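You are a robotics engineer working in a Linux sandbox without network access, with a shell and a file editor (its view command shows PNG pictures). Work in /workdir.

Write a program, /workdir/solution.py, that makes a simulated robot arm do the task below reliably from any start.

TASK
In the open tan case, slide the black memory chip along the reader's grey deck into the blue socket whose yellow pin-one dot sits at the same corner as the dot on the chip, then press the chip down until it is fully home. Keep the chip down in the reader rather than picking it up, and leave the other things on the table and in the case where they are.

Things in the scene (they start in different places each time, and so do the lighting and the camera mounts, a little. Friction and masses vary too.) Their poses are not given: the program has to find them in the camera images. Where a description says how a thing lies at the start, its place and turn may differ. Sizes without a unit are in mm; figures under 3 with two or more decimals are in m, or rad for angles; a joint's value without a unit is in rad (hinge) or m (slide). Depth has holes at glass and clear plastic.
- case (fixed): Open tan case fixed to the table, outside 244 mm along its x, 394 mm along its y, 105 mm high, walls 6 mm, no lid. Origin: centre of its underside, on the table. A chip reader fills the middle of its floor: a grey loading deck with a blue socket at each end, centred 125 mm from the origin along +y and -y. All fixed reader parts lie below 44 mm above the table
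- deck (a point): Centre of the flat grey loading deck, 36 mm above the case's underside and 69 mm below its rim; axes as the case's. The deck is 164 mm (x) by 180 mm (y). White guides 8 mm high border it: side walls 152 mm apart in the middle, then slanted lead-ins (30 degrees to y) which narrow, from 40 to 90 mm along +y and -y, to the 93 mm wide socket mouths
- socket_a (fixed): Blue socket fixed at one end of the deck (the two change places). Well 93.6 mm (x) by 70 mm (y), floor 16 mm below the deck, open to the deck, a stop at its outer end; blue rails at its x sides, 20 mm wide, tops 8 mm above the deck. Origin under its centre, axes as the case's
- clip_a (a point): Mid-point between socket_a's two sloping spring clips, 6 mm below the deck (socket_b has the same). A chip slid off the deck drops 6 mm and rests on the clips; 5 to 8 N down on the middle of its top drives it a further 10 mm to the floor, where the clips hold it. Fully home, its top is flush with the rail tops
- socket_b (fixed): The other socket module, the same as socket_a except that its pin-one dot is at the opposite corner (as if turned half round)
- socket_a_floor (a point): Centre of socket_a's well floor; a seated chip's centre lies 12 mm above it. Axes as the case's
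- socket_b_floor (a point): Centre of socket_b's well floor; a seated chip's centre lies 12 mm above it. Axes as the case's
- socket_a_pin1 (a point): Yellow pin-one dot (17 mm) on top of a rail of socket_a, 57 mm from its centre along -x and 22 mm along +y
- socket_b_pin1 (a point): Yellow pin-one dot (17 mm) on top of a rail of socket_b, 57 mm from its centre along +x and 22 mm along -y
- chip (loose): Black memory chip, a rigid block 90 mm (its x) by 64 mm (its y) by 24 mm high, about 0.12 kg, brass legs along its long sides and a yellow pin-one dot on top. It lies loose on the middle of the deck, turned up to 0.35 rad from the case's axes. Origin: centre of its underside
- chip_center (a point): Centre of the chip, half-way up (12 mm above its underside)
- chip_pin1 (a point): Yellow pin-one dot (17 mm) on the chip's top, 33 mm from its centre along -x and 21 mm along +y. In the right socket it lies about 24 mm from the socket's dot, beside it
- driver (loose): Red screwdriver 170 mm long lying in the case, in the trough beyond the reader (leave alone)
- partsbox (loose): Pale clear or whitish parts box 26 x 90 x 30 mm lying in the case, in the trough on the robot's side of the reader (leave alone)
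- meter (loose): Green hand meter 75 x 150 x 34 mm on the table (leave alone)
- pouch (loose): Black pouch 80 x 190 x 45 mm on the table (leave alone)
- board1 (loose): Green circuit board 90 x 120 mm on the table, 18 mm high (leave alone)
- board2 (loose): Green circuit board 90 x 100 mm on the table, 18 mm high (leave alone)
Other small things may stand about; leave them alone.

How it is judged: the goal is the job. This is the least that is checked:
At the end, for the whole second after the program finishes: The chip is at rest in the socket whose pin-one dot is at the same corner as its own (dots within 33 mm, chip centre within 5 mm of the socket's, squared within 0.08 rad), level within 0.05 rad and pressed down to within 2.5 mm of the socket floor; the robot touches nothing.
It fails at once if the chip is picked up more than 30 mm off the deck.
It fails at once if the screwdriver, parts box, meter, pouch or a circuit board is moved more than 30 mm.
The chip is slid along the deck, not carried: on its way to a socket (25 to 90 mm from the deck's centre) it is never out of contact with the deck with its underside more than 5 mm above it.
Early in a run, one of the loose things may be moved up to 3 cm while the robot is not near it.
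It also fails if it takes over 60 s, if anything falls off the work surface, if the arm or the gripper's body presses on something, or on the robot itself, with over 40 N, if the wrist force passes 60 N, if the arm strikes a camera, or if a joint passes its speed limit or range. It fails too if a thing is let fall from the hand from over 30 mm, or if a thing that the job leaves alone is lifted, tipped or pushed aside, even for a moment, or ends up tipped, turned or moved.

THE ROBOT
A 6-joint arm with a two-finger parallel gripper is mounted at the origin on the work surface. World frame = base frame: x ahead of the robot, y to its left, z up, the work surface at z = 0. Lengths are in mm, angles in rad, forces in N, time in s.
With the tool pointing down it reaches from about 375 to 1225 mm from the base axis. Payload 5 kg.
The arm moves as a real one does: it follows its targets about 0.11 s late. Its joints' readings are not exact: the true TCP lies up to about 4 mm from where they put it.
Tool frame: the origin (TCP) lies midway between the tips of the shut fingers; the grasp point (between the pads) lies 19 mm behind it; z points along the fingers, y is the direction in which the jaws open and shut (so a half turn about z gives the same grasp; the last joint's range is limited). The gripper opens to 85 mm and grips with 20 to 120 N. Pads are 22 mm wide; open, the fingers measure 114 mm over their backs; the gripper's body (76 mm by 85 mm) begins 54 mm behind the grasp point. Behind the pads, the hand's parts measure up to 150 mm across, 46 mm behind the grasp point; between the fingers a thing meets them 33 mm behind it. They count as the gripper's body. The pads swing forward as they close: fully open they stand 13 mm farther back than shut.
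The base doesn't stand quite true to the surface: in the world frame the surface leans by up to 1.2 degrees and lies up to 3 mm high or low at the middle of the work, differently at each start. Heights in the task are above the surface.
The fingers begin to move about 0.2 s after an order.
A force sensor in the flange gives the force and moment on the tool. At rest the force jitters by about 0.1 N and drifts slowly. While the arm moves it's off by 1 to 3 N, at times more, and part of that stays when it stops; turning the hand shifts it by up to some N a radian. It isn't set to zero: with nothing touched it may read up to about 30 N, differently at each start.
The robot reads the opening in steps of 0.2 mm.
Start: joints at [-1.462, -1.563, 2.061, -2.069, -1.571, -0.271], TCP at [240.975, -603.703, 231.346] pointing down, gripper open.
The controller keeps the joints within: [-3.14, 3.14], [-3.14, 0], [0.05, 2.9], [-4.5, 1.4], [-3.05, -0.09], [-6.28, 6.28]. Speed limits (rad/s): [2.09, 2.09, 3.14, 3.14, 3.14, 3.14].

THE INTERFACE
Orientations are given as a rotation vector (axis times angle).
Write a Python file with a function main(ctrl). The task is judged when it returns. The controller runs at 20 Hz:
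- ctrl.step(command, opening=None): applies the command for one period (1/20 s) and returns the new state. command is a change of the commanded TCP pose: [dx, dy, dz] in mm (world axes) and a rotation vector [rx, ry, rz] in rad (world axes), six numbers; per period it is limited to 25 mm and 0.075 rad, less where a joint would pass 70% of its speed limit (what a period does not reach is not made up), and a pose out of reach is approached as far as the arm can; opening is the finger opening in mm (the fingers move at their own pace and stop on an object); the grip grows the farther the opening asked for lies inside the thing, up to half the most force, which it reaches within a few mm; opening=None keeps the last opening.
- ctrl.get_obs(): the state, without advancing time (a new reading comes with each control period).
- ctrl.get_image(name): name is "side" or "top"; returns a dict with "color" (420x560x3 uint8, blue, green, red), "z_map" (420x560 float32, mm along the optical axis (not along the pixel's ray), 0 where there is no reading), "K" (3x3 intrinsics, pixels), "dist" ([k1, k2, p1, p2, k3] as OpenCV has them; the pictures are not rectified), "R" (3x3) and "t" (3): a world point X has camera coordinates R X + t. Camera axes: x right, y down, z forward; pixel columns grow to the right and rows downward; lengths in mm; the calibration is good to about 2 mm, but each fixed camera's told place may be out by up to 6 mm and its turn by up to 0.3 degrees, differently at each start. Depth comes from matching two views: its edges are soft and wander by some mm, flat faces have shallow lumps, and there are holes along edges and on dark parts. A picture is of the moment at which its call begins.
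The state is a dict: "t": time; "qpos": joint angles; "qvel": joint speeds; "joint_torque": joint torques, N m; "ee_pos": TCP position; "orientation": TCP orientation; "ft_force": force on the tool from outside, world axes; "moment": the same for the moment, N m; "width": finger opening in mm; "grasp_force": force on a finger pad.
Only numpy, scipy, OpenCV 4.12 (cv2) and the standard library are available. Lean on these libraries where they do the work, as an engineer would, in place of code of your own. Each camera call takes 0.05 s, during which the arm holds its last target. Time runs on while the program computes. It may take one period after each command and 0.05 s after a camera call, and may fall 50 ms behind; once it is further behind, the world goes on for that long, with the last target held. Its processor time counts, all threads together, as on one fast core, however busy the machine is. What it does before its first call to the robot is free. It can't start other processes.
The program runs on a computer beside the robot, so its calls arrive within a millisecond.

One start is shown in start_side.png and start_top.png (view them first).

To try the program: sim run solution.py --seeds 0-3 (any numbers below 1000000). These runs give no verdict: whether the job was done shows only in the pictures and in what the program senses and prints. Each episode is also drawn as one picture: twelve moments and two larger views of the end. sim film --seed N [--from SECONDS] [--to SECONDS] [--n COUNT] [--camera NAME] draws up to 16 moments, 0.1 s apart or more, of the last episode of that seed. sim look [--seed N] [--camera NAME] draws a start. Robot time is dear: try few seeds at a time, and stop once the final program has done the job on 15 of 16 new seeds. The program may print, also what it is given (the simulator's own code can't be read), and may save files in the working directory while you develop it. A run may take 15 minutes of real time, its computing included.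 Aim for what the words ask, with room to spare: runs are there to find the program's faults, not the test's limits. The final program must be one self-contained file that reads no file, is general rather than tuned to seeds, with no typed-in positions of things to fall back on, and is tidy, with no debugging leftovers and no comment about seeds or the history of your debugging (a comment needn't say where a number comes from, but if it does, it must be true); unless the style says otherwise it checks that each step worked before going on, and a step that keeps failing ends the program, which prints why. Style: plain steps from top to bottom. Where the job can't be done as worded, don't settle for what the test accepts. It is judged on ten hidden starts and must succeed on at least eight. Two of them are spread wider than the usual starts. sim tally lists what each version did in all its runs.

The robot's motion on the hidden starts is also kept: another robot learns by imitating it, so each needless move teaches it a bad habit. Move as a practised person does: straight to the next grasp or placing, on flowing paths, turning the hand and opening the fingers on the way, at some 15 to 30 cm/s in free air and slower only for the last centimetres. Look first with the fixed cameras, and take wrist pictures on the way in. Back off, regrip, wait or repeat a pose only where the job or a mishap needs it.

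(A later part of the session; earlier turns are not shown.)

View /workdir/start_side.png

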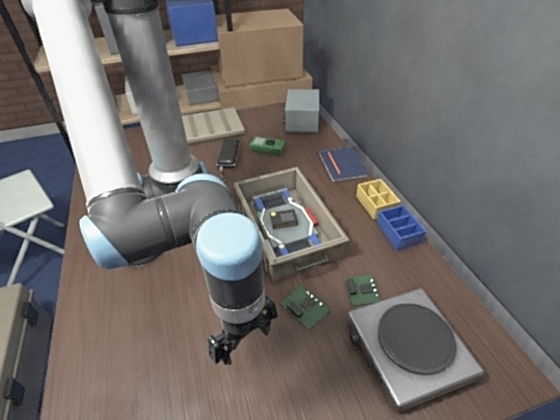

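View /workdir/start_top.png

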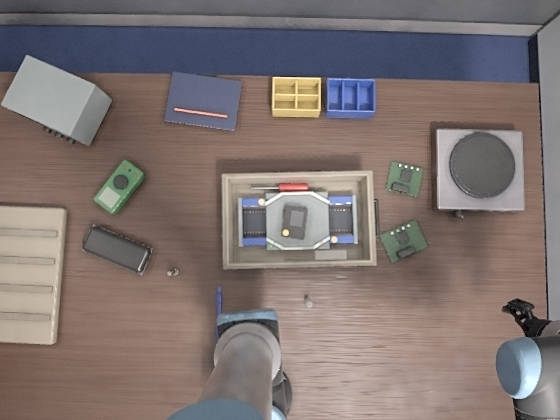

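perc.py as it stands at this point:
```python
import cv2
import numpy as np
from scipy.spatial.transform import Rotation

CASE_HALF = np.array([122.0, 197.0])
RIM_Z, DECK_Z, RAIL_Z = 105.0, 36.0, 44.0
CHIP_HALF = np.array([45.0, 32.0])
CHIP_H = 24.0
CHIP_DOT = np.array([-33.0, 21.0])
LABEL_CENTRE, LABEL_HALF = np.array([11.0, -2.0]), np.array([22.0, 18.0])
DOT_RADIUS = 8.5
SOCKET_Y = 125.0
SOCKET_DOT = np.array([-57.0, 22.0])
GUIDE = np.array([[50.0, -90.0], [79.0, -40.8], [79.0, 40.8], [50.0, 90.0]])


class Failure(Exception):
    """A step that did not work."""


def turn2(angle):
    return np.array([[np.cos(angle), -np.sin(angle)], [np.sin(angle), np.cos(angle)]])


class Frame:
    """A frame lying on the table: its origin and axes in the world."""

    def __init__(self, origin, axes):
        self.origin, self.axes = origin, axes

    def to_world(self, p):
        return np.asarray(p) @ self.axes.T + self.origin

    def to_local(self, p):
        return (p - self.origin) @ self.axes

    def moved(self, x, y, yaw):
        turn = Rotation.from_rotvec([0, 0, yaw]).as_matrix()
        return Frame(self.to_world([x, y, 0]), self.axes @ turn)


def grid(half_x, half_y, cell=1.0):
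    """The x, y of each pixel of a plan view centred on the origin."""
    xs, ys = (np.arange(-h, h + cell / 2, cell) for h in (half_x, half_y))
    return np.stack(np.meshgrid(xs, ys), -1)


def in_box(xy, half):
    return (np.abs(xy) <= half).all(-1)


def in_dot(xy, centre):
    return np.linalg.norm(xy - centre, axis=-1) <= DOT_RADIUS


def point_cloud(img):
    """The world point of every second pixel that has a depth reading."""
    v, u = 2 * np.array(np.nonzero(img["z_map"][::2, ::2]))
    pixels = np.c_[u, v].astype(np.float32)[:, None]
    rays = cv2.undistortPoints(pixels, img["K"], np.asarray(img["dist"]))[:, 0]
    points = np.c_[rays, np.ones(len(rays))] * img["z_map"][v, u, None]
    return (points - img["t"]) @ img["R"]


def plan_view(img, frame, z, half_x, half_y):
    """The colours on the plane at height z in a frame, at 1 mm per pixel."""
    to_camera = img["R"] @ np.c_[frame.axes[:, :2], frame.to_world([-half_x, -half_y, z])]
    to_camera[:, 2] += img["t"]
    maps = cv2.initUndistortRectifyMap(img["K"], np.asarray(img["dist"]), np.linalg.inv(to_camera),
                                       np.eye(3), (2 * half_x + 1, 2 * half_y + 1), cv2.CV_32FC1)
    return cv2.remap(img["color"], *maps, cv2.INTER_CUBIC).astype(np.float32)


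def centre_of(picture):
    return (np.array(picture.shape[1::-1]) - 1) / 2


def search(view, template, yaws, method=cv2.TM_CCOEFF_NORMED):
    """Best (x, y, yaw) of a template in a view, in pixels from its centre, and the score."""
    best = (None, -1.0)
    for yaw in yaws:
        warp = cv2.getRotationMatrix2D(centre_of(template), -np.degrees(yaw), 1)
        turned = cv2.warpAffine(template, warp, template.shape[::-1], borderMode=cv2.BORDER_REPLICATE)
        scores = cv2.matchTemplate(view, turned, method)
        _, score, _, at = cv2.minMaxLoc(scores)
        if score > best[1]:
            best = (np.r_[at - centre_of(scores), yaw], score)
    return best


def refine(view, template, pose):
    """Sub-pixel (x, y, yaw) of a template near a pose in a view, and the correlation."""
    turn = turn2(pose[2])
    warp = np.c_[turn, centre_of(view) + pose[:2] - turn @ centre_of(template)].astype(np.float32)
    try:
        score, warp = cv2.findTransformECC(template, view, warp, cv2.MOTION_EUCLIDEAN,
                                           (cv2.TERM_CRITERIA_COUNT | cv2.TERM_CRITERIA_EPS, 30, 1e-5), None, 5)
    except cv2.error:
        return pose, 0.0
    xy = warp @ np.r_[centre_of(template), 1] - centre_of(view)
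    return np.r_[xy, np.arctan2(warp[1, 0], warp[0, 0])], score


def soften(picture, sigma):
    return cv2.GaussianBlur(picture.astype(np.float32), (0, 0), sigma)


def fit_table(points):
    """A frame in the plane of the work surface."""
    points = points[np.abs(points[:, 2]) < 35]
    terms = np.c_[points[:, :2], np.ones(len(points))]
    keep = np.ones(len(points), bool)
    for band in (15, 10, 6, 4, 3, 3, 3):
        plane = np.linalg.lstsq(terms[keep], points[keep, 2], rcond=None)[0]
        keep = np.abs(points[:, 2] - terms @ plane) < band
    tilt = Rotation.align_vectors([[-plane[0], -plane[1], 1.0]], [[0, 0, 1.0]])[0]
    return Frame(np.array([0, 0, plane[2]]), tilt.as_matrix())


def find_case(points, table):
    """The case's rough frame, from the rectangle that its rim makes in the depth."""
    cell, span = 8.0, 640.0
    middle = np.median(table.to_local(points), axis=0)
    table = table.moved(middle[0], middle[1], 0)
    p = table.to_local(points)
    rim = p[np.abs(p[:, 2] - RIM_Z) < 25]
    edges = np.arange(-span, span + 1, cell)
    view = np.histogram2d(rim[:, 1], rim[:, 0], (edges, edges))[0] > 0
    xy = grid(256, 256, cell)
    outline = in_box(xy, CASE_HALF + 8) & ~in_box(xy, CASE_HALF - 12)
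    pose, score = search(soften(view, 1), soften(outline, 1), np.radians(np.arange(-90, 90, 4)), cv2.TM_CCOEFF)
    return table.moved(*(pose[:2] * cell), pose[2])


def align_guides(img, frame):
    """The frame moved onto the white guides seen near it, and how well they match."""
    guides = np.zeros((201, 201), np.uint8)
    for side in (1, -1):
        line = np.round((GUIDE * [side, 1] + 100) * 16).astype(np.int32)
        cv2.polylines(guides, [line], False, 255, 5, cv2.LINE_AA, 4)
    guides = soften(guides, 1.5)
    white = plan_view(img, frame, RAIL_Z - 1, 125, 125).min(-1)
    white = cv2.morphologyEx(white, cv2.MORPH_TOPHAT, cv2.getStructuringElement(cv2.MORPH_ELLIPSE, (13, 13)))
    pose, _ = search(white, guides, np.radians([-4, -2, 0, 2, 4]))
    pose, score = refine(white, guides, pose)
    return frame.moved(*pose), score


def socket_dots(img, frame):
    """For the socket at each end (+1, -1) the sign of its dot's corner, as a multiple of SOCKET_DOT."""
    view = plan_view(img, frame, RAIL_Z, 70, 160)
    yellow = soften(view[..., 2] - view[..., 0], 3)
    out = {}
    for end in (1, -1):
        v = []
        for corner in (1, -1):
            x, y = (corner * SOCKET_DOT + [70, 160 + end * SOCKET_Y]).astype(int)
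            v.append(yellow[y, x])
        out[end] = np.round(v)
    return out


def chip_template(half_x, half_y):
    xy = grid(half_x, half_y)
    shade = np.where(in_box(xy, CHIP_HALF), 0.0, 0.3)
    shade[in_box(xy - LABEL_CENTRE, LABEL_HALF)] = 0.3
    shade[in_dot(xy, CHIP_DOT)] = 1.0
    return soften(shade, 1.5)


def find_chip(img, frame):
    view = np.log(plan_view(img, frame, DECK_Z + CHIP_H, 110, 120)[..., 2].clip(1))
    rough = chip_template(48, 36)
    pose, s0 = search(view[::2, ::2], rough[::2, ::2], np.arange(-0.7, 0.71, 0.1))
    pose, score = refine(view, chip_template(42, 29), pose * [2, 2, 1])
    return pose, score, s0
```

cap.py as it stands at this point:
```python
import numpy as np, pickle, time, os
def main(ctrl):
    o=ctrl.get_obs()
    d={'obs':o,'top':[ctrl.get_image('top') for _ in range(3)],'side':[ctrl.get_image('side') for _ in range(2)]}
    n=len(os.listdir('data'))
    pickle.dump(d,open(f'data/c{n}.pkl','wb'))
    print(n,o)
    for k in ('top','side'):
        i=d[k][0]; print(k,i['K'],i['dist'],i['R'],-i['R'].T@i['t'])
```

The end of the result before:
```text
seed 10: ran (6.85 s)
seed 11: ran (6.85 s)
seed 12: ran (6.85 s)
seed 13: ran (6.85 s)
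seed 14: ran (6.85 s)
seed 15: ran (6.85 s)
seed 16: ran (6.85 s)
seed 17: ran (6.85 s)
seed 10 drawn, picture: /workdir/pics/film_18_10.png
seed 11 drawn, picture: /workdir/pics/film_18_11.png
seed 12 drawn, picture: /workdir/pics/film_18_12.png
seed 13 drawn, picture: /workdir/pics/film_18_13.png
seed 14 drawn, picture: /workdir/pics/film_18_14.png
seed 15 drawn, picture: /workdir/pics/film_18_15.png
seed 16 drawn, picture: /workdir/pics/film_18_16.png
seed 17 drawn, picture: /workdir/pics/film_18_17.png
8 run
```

```bash
cd /workdir; cat > solution.py <<'E'
"""Slide the memory chip along the reader's deck into its socket and press it home.

The half-open fingers push the chip's rear face at two points, which lets them steer it onto the
reader's centre line. The socket's stop is found by touch, and the same two fingertips then press
the chip down. Lengths are in mm, angles in rad, forces in N.
"""
from collections import deque

import cv2
import numpy as np
from scipy.interpolate import BPoly, make_interp_spline
from scipy.spatial.transform import Rotation

# The reader, in the case's frame.
CASE_HALF = np.array([122.0, 197.0])
RIM_Z, DECK_Z, RAIL_Z = 105.0, 36.0, 44.0
GUIDE = np.array([[50.0, -90.0], [79.0, -40.8], [79.0, 40.8], [50.0, 90.0]])  # centre line, +x side
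SOCKET_Y = 125.0
SOCKET_DOT = np.array([-57.0, 22.0])
MOUTH_Y, STOP_Y = 58.0, 128.0  # the chip's centre as its front reaches the mouth and the stop
CLIP_TRAVEL = 10.0

# The chip, in its own frame.
CHIP_HALF, CHIP_HEIGHT = np.array([45.0, 32.0]), 24.0
CHIP_DOT, DOT_RADIUS = np.array([-33.0, 21.0]), 8.5
LABEL_CENTRE, LABEL_HALF = np.array([11.0, -2.0]), np.array([22.0, 18.0])  # pale patch on its top

# The hand and its motion.
PERIOD = 0.05
OPENING = 40.0
PAD_HALF = 11.0
PUSH_REACH = CHIP_HALF[1] + PAD_HALF  # from the fingertips to the centre of the pushed chip
SLACK = 16.0  # allowance for the camera's and the arm's error along the deck
HIGH_PUSH_Z = DECK_Z + 15.0  # clears the guides
LOW_PUSH_Z = DECK_Z + 8.0  # still meets the chip once it has dropped onto the clips
FREE_SPEED = 270.0
ATTEMPTS = 3


class Failure(Exception):
    """A step did not work."""


class Frame:
    """A frame lying on the table: its origin and axes in the world."""

    def __init__(self, origin, axes):
        self.origin, self.axes = origin, axes

    def to_world(self, p):
        return np.asarray(p) @ self.axes.T + self.origin

    def to_local(self, p):
        return (p - self.origin) @ self.axes

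    def moved(self, x, y, yaw):
        turn = Rotation.from_euler("z", yaw).as_matrix()
        return Frame(self.to_world([x, y, 0]), self.axes @ turn)


def turn2(angle):
    return np.array([[np.cos(angle), -np.sin(angle)], [np.sin(angle), np.cos(angle)]])


# ---------------------------------------------------------------- seeing

def grid(half_x, half_y, cell=1.0):
    """The x, y of each pixel of a plan view centred on the origin."""
    xs, ys = (np.arange(-half, half + cell / 2, cell) for half in (half_x, half_y))
    return np.stack(np.meshgrid(xs, ys), -1)


def in_box(xy, half):
    return (np.abs(xy) <= half).all(-1)


def soften(picture, sigma):
    return cv2.GaussianBlur(picture.astype(np.float32), (0, 0), sigma)


def centre_of(picture):
    return (np.array(picture.shape[1::-1]) - 1) / 2


def point_cloud(img):
    """The world points of every second row and column, where there is a depth reading."""
    v, u = 2 * np.array(np.nonzero(img["z_map"][::2, ::2]))
    pixels = np.c_[u, v].astype(np.float32)[:, None]
    rays = cv2.undistortPoints(pixels, img["K"], np.asarray(img["dist"]))[:, 0]
    points = np.c_[rays, np.ones(len(rays))] * img["z_map"][v, u, None]
    return (points - img["t"]) @ img["R"]


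def plan_view(img, frame, z, half_x, half_y):
    """The colours on the plane at height z in a frame, at 1 mm per pixel."""
    to_camera = img["R"] @ np.c_[frame.axes[:, :2], frame.to_world([-half_x, -half_y, z])]
    to_camera[:, 2] += img["t"]
    maps = cv2.initUndistortRectifyMap(img["K"], np.asarray(img["dist"]), np.linalg.inv(to_camera),
                                       np.eye(3), (2 * half_x + 1, 2 * half_y + 1), cv2.CV_32FC1)
    return cv2.remap(img["color"], *maps, cv2.INTER_CUBIC).astype(np.float32)


def search(view, template, yaws, method=cv2.TM_CCOEFF_NORMED):
    """The best (x, y, yaw) of a template in a view, in pixels from the view's centre."""
    matches = []
    for yaw in yaws:
        warp = cv2.getRotationMatrix2D(centre_of(template), -np.degrees(yaw), 1)
        turned = cv2.warpAffine(template, warp, template.shape[::-1], borderMode=cv2.BORDER_REPLICATE)
        scores = cv2.matchTemplate(view, turned, method)
        _, score, _, at = cv2.minMaxLoc(scores)
        matches.append((score, *(at - centre_of(scores)), yaw))
    return np.array(max(matches)[1:])


def refine(view, template, pose):
    """The sub-pixel (x, y, yaw) of a template near a pose in a view, and the correlation there."""
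    turn = turn2(pose[2])
    warp = np.c_[turn, centre_of(view) + pose[:2] - turn @ centre_of(template)].astype(np.float32)
    until = (cv2.TERM_CRITERIA_COUNT | cv2.TERM_CRITERIA_EPS, 20, 1e-5)
    try:
        score, warp = cv2.findTransformECC(template, view, warp, cv2.MOTION_EUCLIDEAN, until, None, 5)
    except cv2.error:
        return pose, 0.0
    xy = warp @ np.r_[centre_of(template), 1] - centre_of(view)
    return np.r_[xy, np.arctan2(warp[1, 0], warp[0, 0])], score


def find_table(points):
    """A frame in the plane of the work surface, in the middle of the part that is in view."""
    points = points[np.abs(points[:, 2]) < 35]
    terms = np.c_[points[:, :2], np.ones(len(points))]
    keep = np.ones(len(points), bool)
    for band in (15, 10, 6, 4, 3, 3, 3):
        plane = np.linalg.lstsq(terms[keep], points[keep, 2], rcond=None)[0]
        keep = np.abs(points[:, 2] - terms @ plane) < band
    tilt = Rotation.align_vectors([[-plane[0], -plane[1], 1.0]], [[0, 0, 1.0]])[0]
    return Frame(points[keep].mean(0), tilt.as_matrix())


def find_case(img):
    """The case's rough frame, from the rectangle that its rim makes in the depth."""
    cell, span = 8.0, 720.0
    points = point_cloud(img)
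    table = find_table(points)
    points = table.to_local(points)
    rim = points[np.abs(points[:, 2] - RIM_Z) < 25]
    edges = np.arange(-span, span + 1, cell)
    view = np.histogram2d(rim[:, 1], rim[:, 0], (edges, edges))[0] > 0
    xy = grid(256, 256, cell)
    outline = in_box(xy, CASE_HALF + 8) & ~in_box(xy, CASE_HALF - 12)
    yaws = np.radians(np.arange(-90, 90, 4))
    x, y, yaw = search(soften(view, 1), soften(outline, 1), yaws, cv2.TM_CCOEFF)
    return table.moved(x * cell, y * cell, yaw)


def find_reader(img):
    """The case's exact frame, from the white guides round the deck."""
    case = find_case(img)
    guides = np.zeros((201, 201), np.uint8)
    lines = [np.round((GUIDE * [side, 1] + 100) * 16).astype(np.int32) for side in (1, -1)]
    guides = soften(cv2.polylines(guides, lines, False, 255, 5, cv2.LINE_AA, shift=4), 1.5)
    white = plan_view(img, case, RAIL_Z - 1, 125, 125).min(-1)
    white = cv2.morphologyEx(white, cv2.MORPH_TOPHAT, np.ones((11, 11), np.uint8))
    pose, score = refine(white, guides, search(white, guides, np.radians([-4, 0, 4])))
    if score < 0.5:
        raise Failure("the reader's guides were not found")
    return case.moved(*pose)


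def chip_template(half_x, half_y):
    xy = grid(half_x, half_y)
    shade = np.where(in_box(xy, CHIP_HALF), 0.0, 0.3)
    shade[in_box(xy - LABEL_CENTRE, LABEL_HALF)] = 0.3
    shade[np.linalg.norm(xy - CHIP_DOT, axis=-1) <= DOT_RADIUS] = 1.0
    return soften(shade, 1.5)


def find_chip(img, reader):
    """The chip's (x, y, yaw) in the reader, or None if it is not in clear view.

    The fine match uses only the chip's top, because its shadow is nearly as dark as it is.
    """
    view = np.log(plan_view(img, reader, DECK_Z + CHIP_HEIGHT, 90, 168)[..., 2].clip(1))
    yaws = np.linspace(-0.7, 0.7, 11)
    rough = search(view[::3, ::3], chip_template(48, 36)[::3, ::3], np.r_[yaws, yaws + np.pi])
    pose, score = refine(view, chip_template(42, 29), rough * [3, 3, 1])
    return pose if score > 0.88 else None


def matching_end(img, reader, chip):
    """The end (+1 or -1 along y) whose socket has its dot at the same corner as the chip."""
    view = plan_view(img, reader, RAIL_Z, 70, 160)
    yellow = soften(view[..., 2] - view[..., 0], 3)
    corner = np.sign(np.cos(chip[2])) * SOCKET_DOT

    def yellowness(end, dot):
        column, row = (centre_of(yellow) + [0, end * SOCKET_Y] + dot).astype(int)
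        return yellow[row, column]

    votes = {end: yellowness(end, corner) - yellowness(end, -corner) for end in (1, -1)}
    end = max(votes, key=votes.get)
    if votes[end] < 15 or votes[-end] > -15:
        raise Failure("the sockets' pin-one dots could not be told apart")
    return end


def survey(ctrl):
    """The reader's frame with +y towards the right socket, the chip in it, and the camera in it."""
    img = ctrl.get_image("top")
    reader = find_reader(img)
    chip = find_chip(img, reader)
    if chip is None:
        raise Failure("the chip was not found in the reader")
    if matching_end(img, reader, chip) < 0:
        reader = reader.moved(0, 0, np.pi)
        chip = chip * [-1, -1, 1] + [0, 0, np.pi]
    return reader, chip, reader.to_local(-img["t"] @ img["R"])


# ---------------------------------------------------------------- moving

class Hand:
    """The downward-pointing hand, driven by poses (x, y, z, yaw) in the reader's frame.

    At yaw 0 the jaws open along the reader's x.
    """

    def __init__(self, ctrl, reader):
        self.ctrl = ctrl
        # The surface is nearer to z = 0 than the camera can tell, so its seen height counts little.
        self.frame = Frame(reader.origin * [1, 1, 0.25], reader.axes)
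        self.obs = ctrl.get_obs()
        self.position = np.array(self.obs["ee_pos"])
        self.rotation = Rotation.from_rotvec(self.obs["orientation"])
        squares = [Rotation.from_matrix(reader.axes) * Rotation.from_euler("xz", [np.pi, quarter])
                   for quarter in (np.pi / 2, -np.pi / 2)]
        self.square = min(squares, key=lambda square: (self.rotation * square.inv()).magnitude())
        yaw = (self.rotation * self.square.inv()).as_rotvec() @ reader.axes[:, 2]
        self.target = np.r_[self.tip, yaw]
        self.readings = deque([self.obs["ft_force"]], maxlen=4)
        self.zero = self.obs["ft_force"]

    @property
    def tip(self):
        return self.frame.to_local(self.obs["ee_pos"])

    @property
    def force(self):
        return (self.obs["ft_force"] - self.zero) @ self.frame.axes

    def tare(self):
        self.zero = np.mean(self.readings, axis=0)

    def step(self, target):
        """Command one period's move towards a pose, within what the controller accepts."""
        self.target = np.array(target)
        rotation = Rotation.from_rotvec(target[3] * self.frame.axes[:, 2]) * self.square
        move = self.frame.to_world(target[:3]) - self.position
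        turn = (rotation * self.rotation.inv()).as_rotvec()
        move /= max(1, np.linalg.norm(move) / 24)
        turn /= max(1, np.linalg.norm(turn) / 0.05)
        self.position = self.position + move
        self.rotation = Rotation.from_rotvec(turn) * self.rotation
        self.obs = self.ctrl.step(np.r_[move, turn], OPENING)
        self.readings.append(self.obs["ft_force"])

    def follow(self, path):
        for pose in path:
            self.step(pose)

    def relax(self):
        """Stop at once, taking the load off whatever the fingers touch."""
        self.step(np.r_[self.tip, self.target[3]])


def curve(controls, speed, accel=800.0, brake=400.0):
    """Poses, one per period, along a Bezier curve, easing in and out."""
    path = BPoly(np.array(controls)[:, None], [0, 1])(np.linspace(0, 1, 300))
    lengths = np.linalg.norm(np.diff(path[:, :3], axis=0), axis=1)
    done = np.cumsum(lengths) - lengths / 2
    speeds = np.sqrt(2 * np.minimum(accel * done, brake * (lengths.sum() - done))).clip(20, speed)
    times = np.r_[0, np.cumsum(lengths / speeds)]
    ticks = np.linspace(0, times[-1], int(times[-1] / PERIOD) + 2)
    return make_interp_spline(times, path, k=1)(ticks[1:])


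def pushing_pose(chip, y):
    """The hand's pose when the chip that started at `chip` has been pushed as far as y.

    The chip's offset and turn are taken out before it reaches the socket's mouth.
    """
    x0, y0, yaw0 = chip
    yaw0 = (yaw0 + np.pi / 2) % np.pi - np.pi / 2
    left = np.interp(y, [y0 + 2, max(MOUTH_Y - 6, y0 + 15)], [1, 0])
    xy = [x0 * left, y] - turn2(yaw0 * left) @ [0, PUSH_REACH]
    z = np.interp(y, [MOUTH_Y - 10, MOUTH_Y + 20], [HIGH_PUSH_Z, LOW_PUSH_Z])
    return np.r_[xy, z, yaw0 * left]


def starting_pose(chip):
    return pushing_pose(chip, chip[1] - SLACK)


def hides_chip(pose, chip, camera):
    """Whether the hand or the wrist above it is near the camera's line of sight to the chip."""
    top = np.r_[chip[:2], DECK_Z + CHIP_HEIGHT]
    heights = pose[2] + np.linspace(0, 330, 6)
    sight = top + np.outer((heights - top[2]) / (camera[2] - top[2]), camera - top)
    return np.linalg.norm(sight[:, :2] - pose[:2], axis=1).min() < 110


def approach(hand, reader, chip, camera):
    """Swing down behind the chip, looking again on the way in case it has been moved.

    Returns where the chip was last seen.
    """
    goal = starting_pose(chip)
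    above = goal + [0, 0, 170, 0]
    path = curve([hand.target, (hand.target + above) / 2, above, above - [0, 0, 30, 0], goal], FREE_SPEED)
    look = next((i for i, pose in enumerate(path) if hides_chip(pose, chip, camera)), len(path))
    look = min(look, np.argmax(path[:, 2] < RIM_Z + 60))

    hand.follow(path[:look])
    seen = find_chip(hand.ctrl.get_image("top"), reader)
    if seen is not None:
        chip = seen
    rest = path[look + 1:]  # the picture took one period
    share = np.sin(np.linspace(0, 0.7 * np.pi, len(rest)).clip(0, np.pi / 2)) ** 2
    for pose in rest + np.outer(share, starting_pose(chip) - goal):
        if hand.tip[2] > DECK_Z + CHIP_HEIGHT + 15:
            hand.tare()
        elif hand.force[2] > 10:
            hand.relax()
            raise Failure("the fingers met something on the way down behind the chip")
        hand.step(pose)
    return chip


def slide(hand, chip):
    """Push the chip through the lead-in and up to the socket's stop; returns its y by touch."""
    hand.tare()
    y, speed = chip[1] - SLACK, 20.0
    give = np.zeros(4)
    while y < STOP_Y + SLACK:
        force = hand.force
        near_stop = y > STOP_Y - SLACK
        if -force[1] > (6 if near_stop else 15) or np.linalg.norm(force) > 25:
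            hand.relax()
            if not near_stop:
                raise Failure("the chip jammed on its way to the socket")
            return hand.tip[1] + PUSH_REACH

        # Yield sideways to the guides and upwards to the deck, and slow down while they resist.
        load = force - force.clip(-3, 3)
        give += [0.03 * load[0], 0, 0.02 * max(load[2], 0), 0]
        wanted = np.interp(y, [MOUTH_Y - 30, MOUTH_Y - 10, STOP_Y - 20, STOP_Y - 8], [75, 35, 40, 13])
        speed = min(speed + 20, max(10, wanted / (1 + np.linalg.norm(load) / 2)))
        y += speed * PERIOD
        hand.step(pushing_pose(chip, y) + give)
    raise Failure("the chip did not reach the socket's stop")


def press(hand, chip_y):
    """Hop onto the middle of the chip and press it through the clips to the socket's floor."""
    start = hand.target
    over = np.array([start[0], chip_y - 1, RAIL_Z + CLIP_TRAVEL + 9, 0])
    hand.follow(curve([start, start + [0, -10, 12, 0], start + [0, -8, 45, 0], over + [0, 0, 22, 0], over], 150))
    hand.tare()

    touch_z = None
    while hand.force[2] < 14:
        if hand.tip[2] < RAIL_Z - 12:
            raise Failure("the fingers found no chip to press")
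        if hand.force[2] > 1.8 and touch_z is None:
            touch_z = hand.tip[2]
        near_floor = touch_z is not None and hand.target[2] < touch_z - CLIP_TRAVEL + 1
        hand.step(hand.target - [0, 0, (6 if near_floor else 15) * PERIOD, 0])
    travel = 0.0 if touch_z is None else touch_z - hand.tip[2]
    hand.relax()
    if travel < 0.6 * CLIP_TRAVEL:
        raise Failure(f"the chip sank only {travel:.1f} mm under the press")
    return travel


def lift_out(hand, via=()):
    """Rise out of the case, then go on through the given control poses."""
    start = hand.target
    out = np.r_[start[:2], RIM_Z + 50, start[3]]
    if len(via):
        out[2] += 100
    hand.follow(curve([start, out, *via], FREE_SPEED))


def step_aside(hand, home):
    """Rise out of the case and go part of the way back, so that the camera sees the chip again."""
    start = hand.target
    above = np.r_[start[0], start[1] - 10, home[2], start[3]]
    aside = np.r_[home[:2] * min(1, 330 / np.linalg.norm(home[:2])), home[2], 0]
    hand.follow(curve([start, above, above, aside], FREE_SPEED))


def keep_trying(what, attempt):
    for _ in range(ATTEMPTS):
        try:
            return attempt()
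        except Failure as problem:
            print(f"{what}: {problem}")
    raise Failure(f"{what} failed {ATTEMPTS} times")
E
python3 - <<'E'
s=open('/workdir/solution.py').read()
a=s.index('def lift_out'); b=s.index('def step_aside'); c=s.index('def keep_trying')
s=s[:a]+s[b:c]+'''def main(ctrl):
    # 1. Find the reader, the chip and the socket that matches it.
    for _ in range(ATTEMPTS):
        try:
            reader, chip, camera = survey(ctrl)
            break
        except Failure as problem:
            print(f"Looking failed: {problem}.")
    else:
        print("Stopping: the scene could not be made out.")
        return
    hand = Hand(ctrl, reader)
    home = hand.target

    for _ in range(ATTEMPTS):
        try:
            # 2. Bring the fingers down behind the chip.
            chip = approach(hand, reader, chip, camera)
            # 3. Slide it into the socket.
            chip_y = slide(hand, chip)
            # 4. Press it home.
            travel = press(hand, chip_y)
            break
        except Failure as problem:
            print(f"Attempt failed: {problem}.")
            step_aside(hand, home)
            chip = find_chip(ctrl.get_image("top"), reader)
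            if chip is None:
                print("Stopping: the chip is no longer seen in the reader.")
                return
    else:
        print(f"Stopping: the chip is not home after {ATTEMPTS} attempts.")
        return

    # 5. Lift the hand out of the case.
    hand.follow(curve([hand.target, hand.target + [0, 0, RIM_Z - RAIL_Z + 50, 0]], FREE_SPEED))
    print(f"The chip is home: it sank {travel:.1f} mm to the socket's floor.")
'''
open('/workdir/solution.py','w').write(s)
E
cat > wrap.py <<'E'

# ---- development logging
_main=main; _L=[]; _I=[]; _S={}; _ph=[0]
_step=Hand.step
def _s(self,t):
    _step(self,t); _S['hand']=self; _L.append(np.r_[self.obs['t'],_ph[0],self.target,self.tip,self.force])
Hand.step=_s
def _w(name,k):
    f=globals()[name]
    def g(*a):
        _ph[0]=k; r=f(*a)
        if name=='survey': _S['reader']=r[0]; print('reader',r[0].origin,'yaw %.2f'%np.arctan2(r[0].axes[1,0],r[0].axes[0,0]),'chip',r[1])
        else:
            L=np.array(_L); L=L[L[:,1]==k]
            print(name,r,'t %.2f'%L[-1,0],'tip',a[0].tip,'Fmax',np.abs(L[:,9:]).max(0),'| before end',np.abs(L[:-4,9:]).max(0))
        return r
    globals()[name]=g
for _k,_n in enumerate(['survey','approach','slide','press']): _w(_n,_k)
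_fc=find_chip
def find_chip(img,reader):
    r=_fc(img,reader); _I.append(img)
    if r is None: print('chip not seen')
    return r
def main(ctrl):
    import pickle
    np.set_printoptions(precision=2,suppress=True,linewidth=200)
    _main(ctrl)
    h=_S['hand']; side=ctrl.get_image('side'); _ph[0]=9
    t=h.target; h.follow(curve([t,t+[0,0,60,0],np.r_[h.frame.to_local(h.frame.origin+[0,-400,230]),0]],300))
    im=ctrl.get_image('top'); R=_S['reader']
    view=np.log(plan_view(im,R.moved(0,125,0),44,60,45)[...,2].clip(1))
    print('END chip rel socket',max((refine(view,chip_template(42,29),np.array([0,2.,a])) for a in (0,np.pi)),key=lambda r:r[1]))
    P=R.to_local(point_cloud(im)); z=lambda x,y,hx,hy: np.median(P[in_box(P[:,:2]-[x,y],[hx,hy]),2])
    print('END top above deck %.1f'%(z(0,127,35,22)-z(0,50,40,30)))
    pickle.dump((np.array(_L),_I+[im,side],R.origin,R.axes),open(f'data/s{R.origin[0]:.0f}_{R.origin[1]:.0f}.pkl','wb'))
E
cat > t3.py <<'E'
import pickle,glob,time,numpy as np,cv2, solution as S
cv2.setNumThreads(1); np.set_printoptions(precision=2,suppress=True)
class C:
    def __init__(s,im): s.im=im
    def get_image(s,n): return s.im
_r=S.refine; sc=[]
def r(*a):
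    o=_r(*a); sc.append(round(o[1],2)); return o
S.refine=r
for f in sorted(glob.glob('data/[cw]*.pkl')):
    im=pickle.load(open(f,'rb'))['top'][0]; sc.clear(); t=time.process_time(); R,c,cam=S.survey(C(im)); t1=time.process_time(); S.find_chip(im,R)
    print(f,R.origin,c,sc,round(t1-t,3),round(time.process_time()-t1,3))
E
OMP_NUM_THREADS=1 python3 t3.py; cat solution.py wrap.py > dev.py; sim run dev.py --seeds 0-3
```

```text
data/c0.pkl [572.95  -2.29   1.68] [-2.12 -9.52  2.98] [0.88, 0.97, 0.36] 0.36 0.062
data/c1.pkl [575.98  48.21   3.71] [-4.69  4.43  3.46] [0.93, 0.97, 0.0] 0.288 0.018
data/c2.pkl [617.57  -5.58  -3.66] [-6.91 10.35  2.87] [0.9, 0.98, 0.0] 0.231 0.018
data/c3.pkl [525.63 -13.9    7.61] [10.38 -8.97  3.38] [0.9, 0.98, 0.0] 0.21 0.018
data/c4.pkl [515.1  -66.78  -9.29] [11.69 16.25 -0.09] [0.94, 0.98, 0.98] 0.212 0.021
data/c5.pkl [549.83 -75.61   1.12] [ -7.7  -20.21   3.46] [0.87, 0.97, 0.0] 0.251 0.019
data/c6.pkl [498.63  39.3    0.66] [11.5  13.75 -0.33] [0.9, 0.97, 0.97] 0.263 0.021
data/c7.pkl [568.35 144.58   7.05] [0.57 1.   3.47] [0.86, 0.97, 0.34] 0.379 0.075
data/w25.94.pkl [576.39 117.65   7.03] [  0.89 -13.07   3.15] [0.91, 0.95, 0.0] 0.314 0.016
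data/w29.10.pkl [493.29  -7.08  -3.23] [ -4.84 -17.05   0.11] [0.88, 0.96, 0.96] 0.254 0.022
data/w30.53.pkl [ 594.6  -134.42    1.08] [ -5.13 -19.6    3.24] [0.92, 0.97, 0.0] 0.246 0.015
data/w30.86.pkl [504.69 -96.92   3.5 ] [ 6.02 -5.33 -0.19] [0.95, 0.97, 0.97] 0.223 0.024
data/w35.58.pkl [551.79 147.02   0.73] [ 10.61 -22.62  -0.1 ] [0.92, 0.98, 0.98] 0.239 0.024
data/w4.77.pkl [573.62 -58.82  -3.13] [ -5.83 -12.84   2.87] [0.88, 0.98, 0.0] 0.22 0.015
data/w40.72.pkl [599.87 100.44  -1.62] [5.72 4.8  3.1 ] [0.91, 0.96, 0.0] 0.243 0.018
data/w60.42.pkl [482.58  48.33   2.12] [12.51 13.43  0.04] [0.92, 0.98, 0.98] 0.397 0.04
seed 0: ran (14.07 s, 0.17 s of it while the program computed)
  peaks (forces smoothed over 0.04 s; joint_speed as a share of its limit): {'wrist_N': 23.01, 'joint_speed': 0.34}
  printed:
    reader [525.63 -13.91   7.66] yaw 2.94 chip [10.39 -8.98  3.38]
    chip not seen
    approach [10.39 -8.98  3.38] t 3.72 tip [ 20.8  -66.72  55.08] Fmax [1.94 3.04 1.83] | before end [1.94 3.04 1.83]
    slide 131.27889953632288 t 7.92 tip [ 0.14 88.28 43.85] Fmax [ 2.52 15.25  3.14] | before end [2.52 2.03 3.14]
    press 9.98551280295549 t 10.22 tip [ -0.37 130.36  44.77] Fmax [ 9.55  7.49 24.87] | before end [2.67 7.49 6.77]
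    The chip is home: it sank 10.0 mm to the socket's floor.
    END chip rel socket (array([0., 2., 0.]), 0.0)
    END top above deck 8.7
seed 1: ran (14.54 s, 0.14 s of it while the program computed)
  peaks (forces smoothed over 0.04 s; joint_speed as a share of its limit): {'wrist_N': 23.46, 'joint_speed': 0.29}
  printed:
    reader [617.58  -5.59  -3.68] yaw -2.96 chip [-6.91 10.35  2.87]
    chip not seen
    approach [-6.91 10.35  2.87] t 3.84 tip [-18.41 -47.08  55.07] Fmax [3.03 2.2  1.79] | before end [3.03 2.2  1.79]
    slide 138.76623621483282 t 8.39 tip [ 0.06 95.77 43.74] Fmax [ 2.83 17.26  5.79] | before end [1.76 1.77 2.24]
    press 9.547355114695613 t 10.74 tip [ -0.34 137.93  43.79] Fmax [ 7.29  9.28 23.69] | before end [2.3  9.28 6.53]
    The chip is home: it sank 9.5 mm to the socket's floor.
    END chip rel socket (array([0., 2., 0.]), 0.0)
    END top above deck 9.4
seed 2: ran (14.0 s)
  peaks (forces smoothed over 0.04 s; joint_speed as a share of its limit): {'wrist_N': 20.47, 'joint_speed': 0.33}
  printed:
    reader [575.98  48.21   3.69] yaw 2.98 chip [-4.69  4.43  3.46]
    chip not seen
    approach [-4.69  4.43  3.46] t 3.75 tip [  8.9  -52.4   55.17] Fmax [1.56 2.96 1.73] | before end [1.56 2.96 1.73]
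    slide 132.7012582363049 t 7.90 tip [ 0.04 89.7  43.93] Fmax [ 1.52 19.61  2.11] | before end [1.52 1.74 1.01]
    press 9.368052138348439 t 10.20 tip [ -0.52 131.79  43.97] Fmax [ 7.32 10.83 22.24] | before end [ 1.1  10.83  6.22]
    The chip is home: it sank 9.4 mm to the socket's floor.
    END chip rel socket (array([0., 2., 0.]), 0.0)
    END top above deck 7.7
seed 3: ran (13.85 s)
  peaks (forces smoothed over 0.04 s; joint_speed as a share of its limit): {'wrist_N': 27.33, 'joint_speed': 0.32}
  printed:
    reader [572.94  -2.33   1.76] yaw -3.11 chip [-2.13 -9.55  2.98]
    chip not seen
    approach [-2.13 -9.55  2.98] t 3.65 tip [ -8.79 -68.02  55.17] Fmax [1.84 2.88 2.33] | before end [1.84 2.88 2.33]
    slide 127.35270000228493 t 7.55 tip [ 0.08 84.35 43.85] Fmax [ 1.82 12.72  1.85] | before end [1.41 1.74 1.13]
    press 9.339108152899513 t 10.00 tip [ -0.4  126.46  41.76] Fmax [ 9.67  8.47 28.3 ] | before end [1.82 6.49 6.43]
    The chip is home: it sank 9.3 mm to the socket's floor.
    END chip rel socket (array([33.16, -6.6 , -0.02]), 0.3299307356780613)
    END top above deck 8.3
seed 0 drawn, picture: /workdir/pics/film_22_0.png
seed 1 drawn, picture: /workdir/pics/film_22_1.png
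seed 2 drawn, picture: /workdir/pics/film_22_2.png
seed 3 drawn, picture: /workdir/pics/film_22_3.png
4 run
```

```bash
cd /workdir; python3 - <<'E'
s=open('solution.py').read()
s=s.replace('''    """The sub-pixel (x, y, yaw) of a template near a pose in a view, and the correlation there."""
''','''    """The sub-pixel (x, y, yaw) of a template near a pose in a view, and the correlation there."""
    if np.cos(pose[2]) < 0:  # OpenCV's alignment works only within a quarter turn
        pose, score = refine(view, cv2.flip(template, -1), pose - [0, 0, np.pi])
        return pose + [0, 0, np.pi], score
''')
s=s.replace("SLACK = 16.0","SLACK = 20.0")
open('solution.py','w').write(s)
E
OMP_NUM_THREADS=1 python3 t3.py | cut -c1-110
cat > t4.py <<'E'
import pickle,sys,numpy as np,cv2
from solution import *
np.set_printoptions(precision=2,suppress=True,linewidth=200)
A=[]
for f in sys.argv[1:]:
    L,I,o,ax=pickle.load(open(f,'rb')); R=Frame(o,ax)
    view=np.log(plan_view(I[-2],R.moved(0,125,0),44,60,45)[...,2].clip(1))
    print(f,[find_chip(i,R) for i in I[:-2]],max((refine(view,chip_template(42,29),np.array([0,2.,a])) for a in (0,np.pi)),key=lambda r:r[1]))
    A.append(np.vstack([plan_view(i,R,50,110,180) for i in (I[1],I[-2])]))
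cv2.imwrite('a.png',np.hstack(A).clip(0,255).astype(np.uint8))
E
python3 t4.py data/s*.pkl
python3 - <<'E'
import pickle,numpy as np
L=pickle.load(open('/workdir/data/s618_-6.pkl','rb'))[0]
for r in L[(L[:,0]>8.1)&(L[:,1]<9)]: print(' '.join(f'{v:7.2f}' for v in r))
E
```

View /workdir/a.png

```text
data/c0.pkl [572.95  -2.29   1.68] [-2.12 -9.52  2.98] [0.88, 0.97, 0.97, 0.97] 0.232 0.017
data/c1.pkl [575.98  48.21   3.71] [-4.69  4.43  3.46] [0.93, 0.97, 0.97, 0.97] 0.213 0.024
data/c2.pkl [617.57  -5.58  -3.66] [-6.91 10.35  2.87] [0.9, 0.98, 0.98, 0.98] 0.196 0.017
data/c3.pkl [525.63 -13.9    7.61] [10.38 -8.97  3.38] [0.9, 0.98, 0.98, 0.98] 0.268 0.024
data/c4.pkl [515.1  -66.78  -9.29] [11.69 16.25 -0.09] [0.94, 0.98, 0.98] 0.553 0.056
data/c5.pkl [549.83 -75.61   1.12] [ -7.7  -20.21   3.46] [0.87, 0.97, 0.97, 0.97] 0.334 0.024
data/c6.pkl [498.63  39.3    0.66] [11.5  13.75 -0.33] [0.9, 0.97, 0.97] 0.549 0.034
data/c7.pkl [568.35 144.58   7.05] [0.57 1.   3.47] [0.86, 0.97, 0.97, 0.97] 0.267 0.026
data/w25.94.pkl [576.39 117.65   7.03] [  0.89 -13.07   3.15] [0.91, 0.95, 0.95, 0.95] 0.313 0.038
data/w29.10.pkl [493.29  -7.08  -3.23] [ -4.84 -17.05   0.11] [0.88, 0.96, 0.96] 0.364 0.023
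data/w30.53.pkl [ 594.6  -134.42    1.08] [ -5.13 -19.6    3.24] [0.92, 0.97, 0.97, 0.97] 0.344 0.029
data/w30.86.pkl [504.69 -96.92   3.5 ] [ 6.02 -5.33 -0.19] [0.95, 0.97, 0.97] 0.308 0.024
data/w35.58.pkl [551.79 147.02   0.73] [ 10.61 -22.62  -0.1 ] [0.92, 0.98, 0.98] 0.331 0.027
data/w4.77.pkl [573.62 -58.82  -3.13] [ -5.83 -12.84   2.87] [0.88, 0.98, 0.98, 0.98] 0.366 0.034
data/w40.72.pkl [599.87 100.44  -1.62] [5.72 4.8  3.1 ] [0.91, 0.96, 0.96, 0.96] 0.372 0.033
data/w60.42.pkl [482.58  48.33   2.12] [12.51 13.43  0.04] [0.92, 0.98, 0.98] 0.372 0.034
data/s526_-14.pkl [array([10.39, -8.97,  3.38]), array([10.39, -9.07,  3.38])] (array([-0.93,  3.66,  3.14]), 0.9664147887052963)
data/s573_-2.pkl [array([-2.13, -9.55,  2.98]), array([-2.15, -9.55,  2.98])] (array([-0.93,  3.63,  3.14]), 0.9734234401818153)
data/s576_48.pkl [array([-4.69,  4.42,  3.46]), array([-4.86,  4.37,  3.46])] (array([-0.72,  3.87,  3.14]), 0.9483104624595317)
data/s618_-6.pkl [array([-6.91, 10.35,  2.87]), array([-7.04, 10.17,  2.87])] (array([-1.12,  3.8 ,  3.14]), 0.9658472444655245)
   8.14    2.00    0.00   94.94   44.00    0.00    0.02   93.55   43.97   -1.23   -1.19    1.20
   8.19    2.00    0.00   95.59   44.00    0.00    0.02   94.20   43.98   -1.16   -1.43    0.71
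   8.24    2.00    0.00   96.24   44.00    0.00    0.02   94.85   43.97   -0.69   -1.45    0.56
   8.29    2.00    0.00   96.89   44.00    0.00    0.02   95.48   43.97   -0.93   -4.63    1.78
   8.34    2.00    0.00   97.39   44.00    0.00    0.04   95.69   43.85   -2.83  -12.84    3.47
   8.39    2.00    0.04   95.69   43.85    0.00    0.06   95.77   43.74   -2.71  -17.26    5.79
   8.44    3.00    0.04   94.80   45.04    0.00    0.02   95.47   43.75   -2.30   -9.28    2.96
   8.49    3.00    0.04   93.21   47.93    0.00    0.11   95.15   44.24   -1.06    0.16   -0.14
   8.54    3.00    0.04   91.77   52.89    0.00    0.17   94.37   45.76   -0.75   -0.11   -0.89
   8.59    3.00    0.04   91.81   59.77    0.00    0.26   93.14   48.76   -0.83   -0.85   -1.02
   8.64    3.00    0.04   94.24   66.57    0.00    0.31   92.33   53.50   -0.29   -0.87   -0.72
   8.69    3.00    0.04   98.85   72.14    0.00    0.27   92.98   59.47   -0.57   -1.40   -0.55
   8.74    3.00    0.04  104.97   76.00    0.00    0.13   95.42   65.58   -1.22   -0.90    0.34
   8.79    3.00    0.04  111.92   78.04    0.00   -0.04   99.69   70.87   -1.23   -1.07    1.06
   8.84    3.00    0.04  119.14   78.31    0.00   -0.17  105.37   74.75   -1.25    0.08    2.06
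   8.89    3.00    0.04  125.57   77.02    0.00   -0.25  111.90   76.95   -0.33   -0.04    1.03
   8.94    3.00    0.04  130.67   74.65    0.00   -0.29  118.55   77.48   -0.35   -0.17    0.56
   8.99    3.00    0.04  134.29   71.66    0.00   -0.29  124.63   76.54   -0.96    0.54    1.03
   9.04    3.00    0.04  136.43   68.58    0.00   -0.23  129.59   74.50   -1.36    0.82    0.50
   9.09    3.00    0.04  137.41   65.94    0.00   -0.15  133.22   71.82   -0.77    0.85    0.45
   9.14    3.00    0.04  137.72   64.08    0.00   -0.06  135.55   69.00   -0.92    0.24    1.24
   9.19    3.00    0.04  137.77   63.00    0.00    0.04  136.80   66.51   -1.24    0.18    1.19
   9.24    3.00    0.04  137.77   62.25    0.00    0.10  137.38   64.62   -0.24   -0.81   -0.25
   9.29    3.00    0.04  137.77   61.50    0.00    0.12  137.61   63.31    0.10   -1.71   -0.20
   9.34    3.00    0.04  137.77   60.75    0.00    0.10  137.71   62.36    0.46   -0.80    0.13
   9.39    3.00    0.04  137.77   60.00    0.00    0.08  137.75   61.55    0.45   -0.76   -0.29
   9.44    3.00    0.04  137.77   59.25    0.00    0.06  137.76   60.79    0.32   -0.48    0.24
   9.49    3.00    0.04  137.77   58.50    0.00    0.06  137.77   60.04   -0.04   -0.57   -0.25
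   9.54    3.00    0.04  137.77   57.75    0.00    0.05  137.77   59.30    0.02   -0.94    0.24
   9.59    3.00    0.04  137.77   57.00    0.00    0.05  137.77   58.55    0.07   -0.99    0.50
   9.64    3.00    0.04  137.77   56.25    0.00    0.05  137.77   57.80    0.14   -0.47    0.27
   9.69    3.00    0.04  137.77   55.50    0.00    0.04  137.77   57.05   -0.55   -0.77    0.52
   9.74    3.00    0.04  137.77   54.75    0.00    0.04  137.77   56.31   -0.03   -0.61    0.92
   9.79    3.00    0.04  137.77   54.00    0.00    0.04  137.77   55.56    0.70   -0.28    0.63
   9.84    3.00    0.04  137.77   53.25    0.00    0.05  137.77   54.80    0.46   -0.44    0.45
   9.89    3.00    0.04  137.77   52.50    0.00    0.04  137.77   54.05    0.43   -0.46   -0.09
   9.94    3.00    0.04  137.77   51.75    0.00   -0.01  137.81   53.37    0.72   -0.62    2.47
   9.99    3.00    0.04  137.77   51.00    0.00   -0.09  137.87   52.71    0.73   -0.85    2.57
  10.04    3.00    0.04  137.77   50.25    0.00   -0.12  137.88   52.00    0.02   -0.67    3.66
  10.09    3.00    0.04  137.77   49.50    0.00   -0.14  137.88   51.27   -0.12   -1.08    3.75
  10.14    3.00    0.04  137.77   48.75    0.00   -0.15  137.88   50.54   -0.09   -0.77    4.55
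  10.19    3.00    0.04  137.77   48.00    0.00   -0.17  137.89   49.81   -0.36   -1.62    4.78
  10.24    3.00    0.04  137.77   47.25    0.00   -0.18  137.89   49.07    0.10   -1.32    4.80
  10.29    3.00    0.04  137.77   46.50    0.00   -0.19  137.89   48.34   -0.27   -1.18    4.93
  10.34    3.00    0.04  137.77   45.75    0.00   -0.20  137.90   47.60   -0.04   -1.41    5.30
  10.39    3.00    0.04  137.77   45.00    0.00   -0.22  137.90   46.87    0.27   -1.72    5.58
  10.44    3.00    0.04  137.77   44.25    0.00   -0.23  137.90   46.13    0.09   -1.93    6.53
  10.49    3.00    0.04  137.77   43.95    0.00   -0.15  137.88   45.31   -0.14   -1.53    3.80
  10.54    3.00    0.04  137.77   43.65    0.00   -0.01  137.80   44.57    0.25   -0.61    0.11
  10.59    3.00    0.04  137.77   43.35    0.00    0.02  137.78   44.09   -0.41   -0.65    0.35
  10.64    3.00    0.04  137.77   43.05    0.00   -0.09  137.85   43.89    2.74   -3.41   11.74
  10.69    3.00    0.04  137.77   42.75    0.00   -0.22  137.91   43.82    6.18   -6.72   19.72
  10.74    3.00   -0.22  137.91   43.82    0.00   -0.34  137.93   43.79    7.29   -8.39   23.69
  10.79    3.00   -0.22  137.91   45.30    0.00   -0.35  137.86   43.95    2.47   -4.30    8.35
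  10.84    3.00   -0.22  137.91   48.61    0.00   -0.23  137.83   44.46   -0.11   -0.81   -0.75
  10.89    3.00   -0.22  137.91   53.81    0.00   -0.10  137.77   46.11   -0.20   -0.69   -1.50
  10.94    3.00   -0.22  137.91   60.91    0.00   -0.02  137.74   49.38   -0.12   -1.15   -1.13
  10.99    3.00   -0.22  137.91   69.90    0.00    0.01  137.73   54.45   -0.31   -0.08   -1.50
  11.04    3.00   -0.22  137.91   80.78    0.00    0.02  137.75   61.38    1.08   -0.16   -1.26
  11.09    3.00   -0.22  137.91   92.14    0.00   -0.01  137.78   70.18    1.33    0.06   -1.24
  11.14    3.00   -0.22  137.91  102.55    0.00   -0.11  137.85   80.37    0.10   -0.60   -1.29
  11.19    3.00   -0.22  137.91  112.02    0.00   -0.26  137.94   91.02    0.63   -0.84    0.32
  11.24    3.00   -0.22  137.91  120.55    0.00   -0.37  138.02  101.31   -0.08   -1.48    0.09
  11.29    3.00   -0.22  137.91  128.13    0.00   -0.43  138.05  110.82    0.19   -0.98   -0.04
  11.34    3.00   -0.22  137.91  134.76    0.00   -0.45  138.07  119.43    0.01   -2.03    0.22
  11.39    3.00   -0.22  137.91  140.45    0.00   -0.44  138.06  127.10   -0.25    0.05   -0.63
  11.44    3.00   -0.22  137.91  145.19    0.00   -0.43  138.05  133.81    0.60    0.36   -0.51
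  11.49    3.00   -0.22  137.91  148.98    0.00   -0.42  138.04  139.58   -0.09   -0.19   -0.51
  11.54    3.00   -0.22  137.91  151.83    0.00   -0.41  138.03  144.39    0.96   -0.60    0.06
  11.59    3.00   -0.22  137.91  153.74    0.00   -0.40  138.02  148.26    0.80   -0.81    0.02
  11.64    3.00   -0.22  137.91  154.82    0.00   -0.38  138.02  151.18    0.28   -0.00    0.06
```

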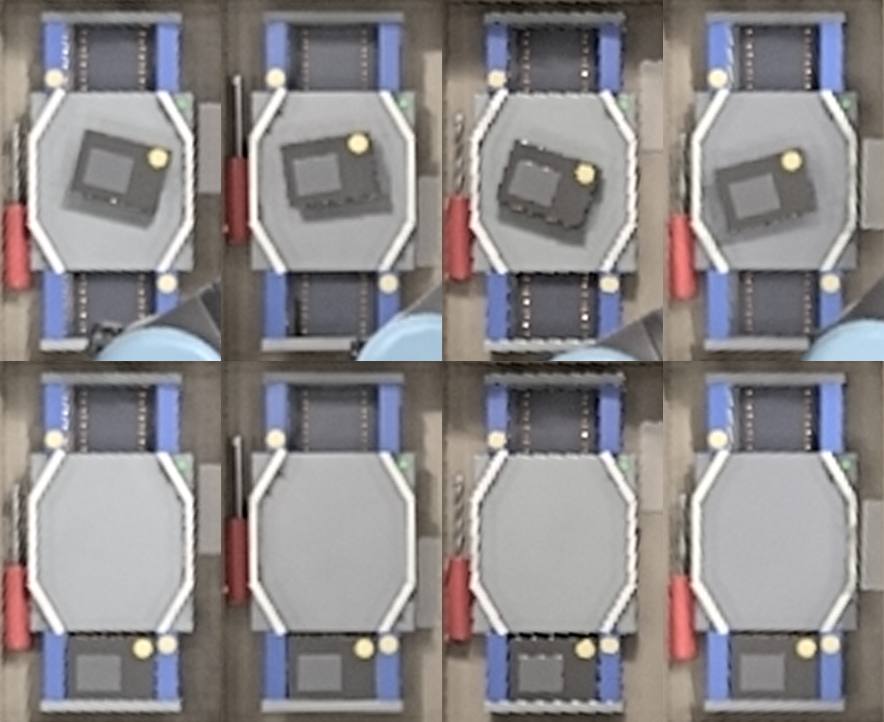

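```bash
cd /workdir; python3 - <<'E'
s=open('solution.py').read()
s=s.replace("score > 0.88","score > 0.82")
a=s.index('def press('); b=s.index('def step_aside')
s=s[:a]+'''def press(hand, chip_y):
    """Hop onto the middle of the chip and press it through the clips to the socket's floor.

    The press slants a little, which draws the chip off the stop to the middle of the well.
    """
    start = hand.target
    over = np.array([start[0], chip_y - 1, RAIL_Z + CLIP_TRAVEL + 9, 0])
    hop = [start, start + [0, -10, 12, 0], start + [0, -8, 45, 0], over + [0, 0, 22, 0], over]
    hand.follow(curve(hop, 150))
    hand.tare()

    z, touch_z, sunk = over[2], None, 0.0
    while hand.force[2] < 14:
        if z < RAIL_Z - 14:
            raise Failure("the fingers found no chip to press")
        if touch_z is None and hand.force[2] > 1.8:
            touch_z = hand.tip[2]
        if touch_z is not None:
            sunk = touch_z - hand.tip[2]
        z -= (15 if sunk < CLIP_TRAVEL - 2.5 else 6) * PERIOD
        draw = np.interp(sunk, [0, CLIP_TRAVEL - 3], [0, STOP_Y - SOCKET_Y])
        hand.step([over[0], over[1] - draw, z, 0])
    hand.relax()
    if sunk < 0.6 * CLIP_TRAVEL:
        raise Failure(f"the chip sank only {sunk:.1f} mm under the press")


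'''+s[b:]
s=s.replace('''def matching_end(''','''def looks_home(img, reader, chip):
    """Whether the chip lies in the socket at +y with its top flush with the rails."""
    if np.linalg.norm(chip[:2] - [0, SOCKET_Y]) > 10:
        return False
    points = reader.to_local(point_cloud(img))
    top, deck = (np.median(points[in_box(points[:, :2] - [0, y], CHIP_HALF - 8), 2])
                 for y in (SOCKET_Y, MOUTH_Y))
    return top - deck < RAIL_Z - DECK_Z + 2.5


def matching_end(''')
s=s.replace("travel = press(hand, chip_y)\n            break","""press(hand, chip_y)
            # 5. Lift the hand out of the case.
            hand.follow(curve([hand.target, hand.target + [0, 0, RIM_Z - RAIL_Z + 50, 0]], FREE_SPEED))
            print("Done: the chip was felt to sink through the clips to the socket's floor.")
            return""")
a=s.index('            step_aside(hand, home)\n')
s=s[:a]+'''
        # After a mishap, get out of the camera's way and see where the chip is now.
        step_aside(hand, home)
        img = ctrl.get_image("top")
        chip = find_chip(img, reader)
        if chip is None:
            print("Stopping: the chip is no longer seen in the reader.")
            return
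        if looks_home(img, reader, chip):
            print("Done: the chip is seen to be home.")
            return
    print(f"Stopping: the chip is not home after {ATTEMPTS} attempts.")
'''
open('solution.py','w').write(s)
E
mk(){ (cat solution.py; echo "$2"; cat wrap.py) > $1; }
# A: chip misjudged by 9 mm sideways and 0.12 rad, first look 30 mm stale
mk sA.py '
_f0=find_chip; _n=[0]
def find_chip(i,r):
    c=_f0(i,r); _n[0]+=1
    return c+([20,22,0] if _n[0]==1 else [9,0,.12] if _n[0]==2 else 0)'
# B: hand 7 mm too low, 10 mm off sideways
mk sB.py '
_i0=Hand.__init__
def _i(s,c,r): _i0(s,c,Frame(r.to_world([10,0,-28]),r.axes))
Hand.__init__=_i'
sim run sA.py --seeds 4-5; sim run sB.py --seeds 6-6
```

```text
seed 4: stopped at 0.05 s: the program stopped with an error, or used up its computing time (0.05 s)
  peaks (forces smoothed over 0.04 s; joint_speed as a share of its limit): {'wrist_N': 0.01, 'joint_speed': 0.0}
  printed:
    Traceback (most recent call last):
      File "/workdir/sA.py", line 482, in main
        _main(ctrl)
        ~~~~~^^^^^^
      File "/workdir/sA.py", line 415, in main
        reader, chip, camera = survey(ctrl)
                               ~~~~~~^^^^^^
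      File "/workdir/sA.py", line 466, in g
        _ph[0]=k; r=f(*a)
                    ~^^^^
      File "/workdir/sA.py", line 224, in survey
        chip = find_chip(img, reader)
      File "/workdir/sA.py", line 476, in find_chip
        r=_fc(img,reader); _I.append(img)
      File "/workdir/sA.py", line 454, in find_chip
        c=_f0(i,r); _n[0]+=1
                    ^^^^^^^^
    TypeError: can only concatenate str (not "int") to str
seed 5: stopped at 0.05 s: the program stopped with an error, or used up its computing time (0.05 s)
  peaks (forces smoothed over 0.04 s; joint_speed as a share of its limit): {'wrist_N': 0.01, 'joint_speed': 0.0}
  printed:
    Traceback (most recent call last):
      File "/workdir/sA.py", line 482, in main
        _main(ctrl)
        ~~~~~^^^^^^
      File "/workdir/sA.py", line 415, in main
        reader, chip, camera = survey(ctrl)
                               ~~~~~~^^^^^^
      File "/workdir/sA.py", line 466, in g
        _ph[0]=k; r=f(*a)
                    ~^^^^
      File "/workdir/sA.py", line 224, in survey
        chip = find_chip(img, reader)
      File "/workdir/sA.py", line 476, in find_chip
        r=_fc(img,reader); _I.append(img)
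      File "/workdir/sA.py", line 454, in find_chip
        c=_f0(i,r); _n[0]+=1
                    ^^^^^^^^
    TypeError: can only concatenate str (not "int") to str
2 run
seed 6: ran (20.45 s, 0.05 s of it while the program computed)
  peaks (forces smoothed over 0.04 s; joint_speed as a share of its limit): {'wrist_N': 25.33, 'joint_speed': 0.33}
  printed:
    reader [498.63  39.31   0.68] yaw -0.05 chip [11.5  13.74 -0.33]
    approach [11.15 13.49 -0.34] t 3.35 tip [ -3.32 -47.02  55.15] Fmax [2.77 2.5  2.1 ] | before end [2.77 2.5  2.1 ]
    Attempt failed: the chip jammed on its way to the socket.
    approach [ 1.46 72.82 -0.01] t 9.60 tip [ 0.75  9.84 53.89] Fmax [2.77 2.5  2.1 ] | before end [2.77 2.5  2.1 ]
    Attempt failed: the chip jammed on its way to the socket.
    approach [ 1.52 72.85 -0.01] t 14.85 tip [ 0.75  9.87 53.89] Fmax [2.77 3.67 2.1 ] | before end [2.77 3.67 2.1 ]
    Attempt failed: the chip jammed on its way to the socket.
    Stopping: the chip is not home after 3 attempts.
    END chip rel socket (array([0., 2., 0.]), 0.0)
    END top above deck -37.6
seed 6 drawn, picture: /workdir/pics/film_25_6.png
1 run
```

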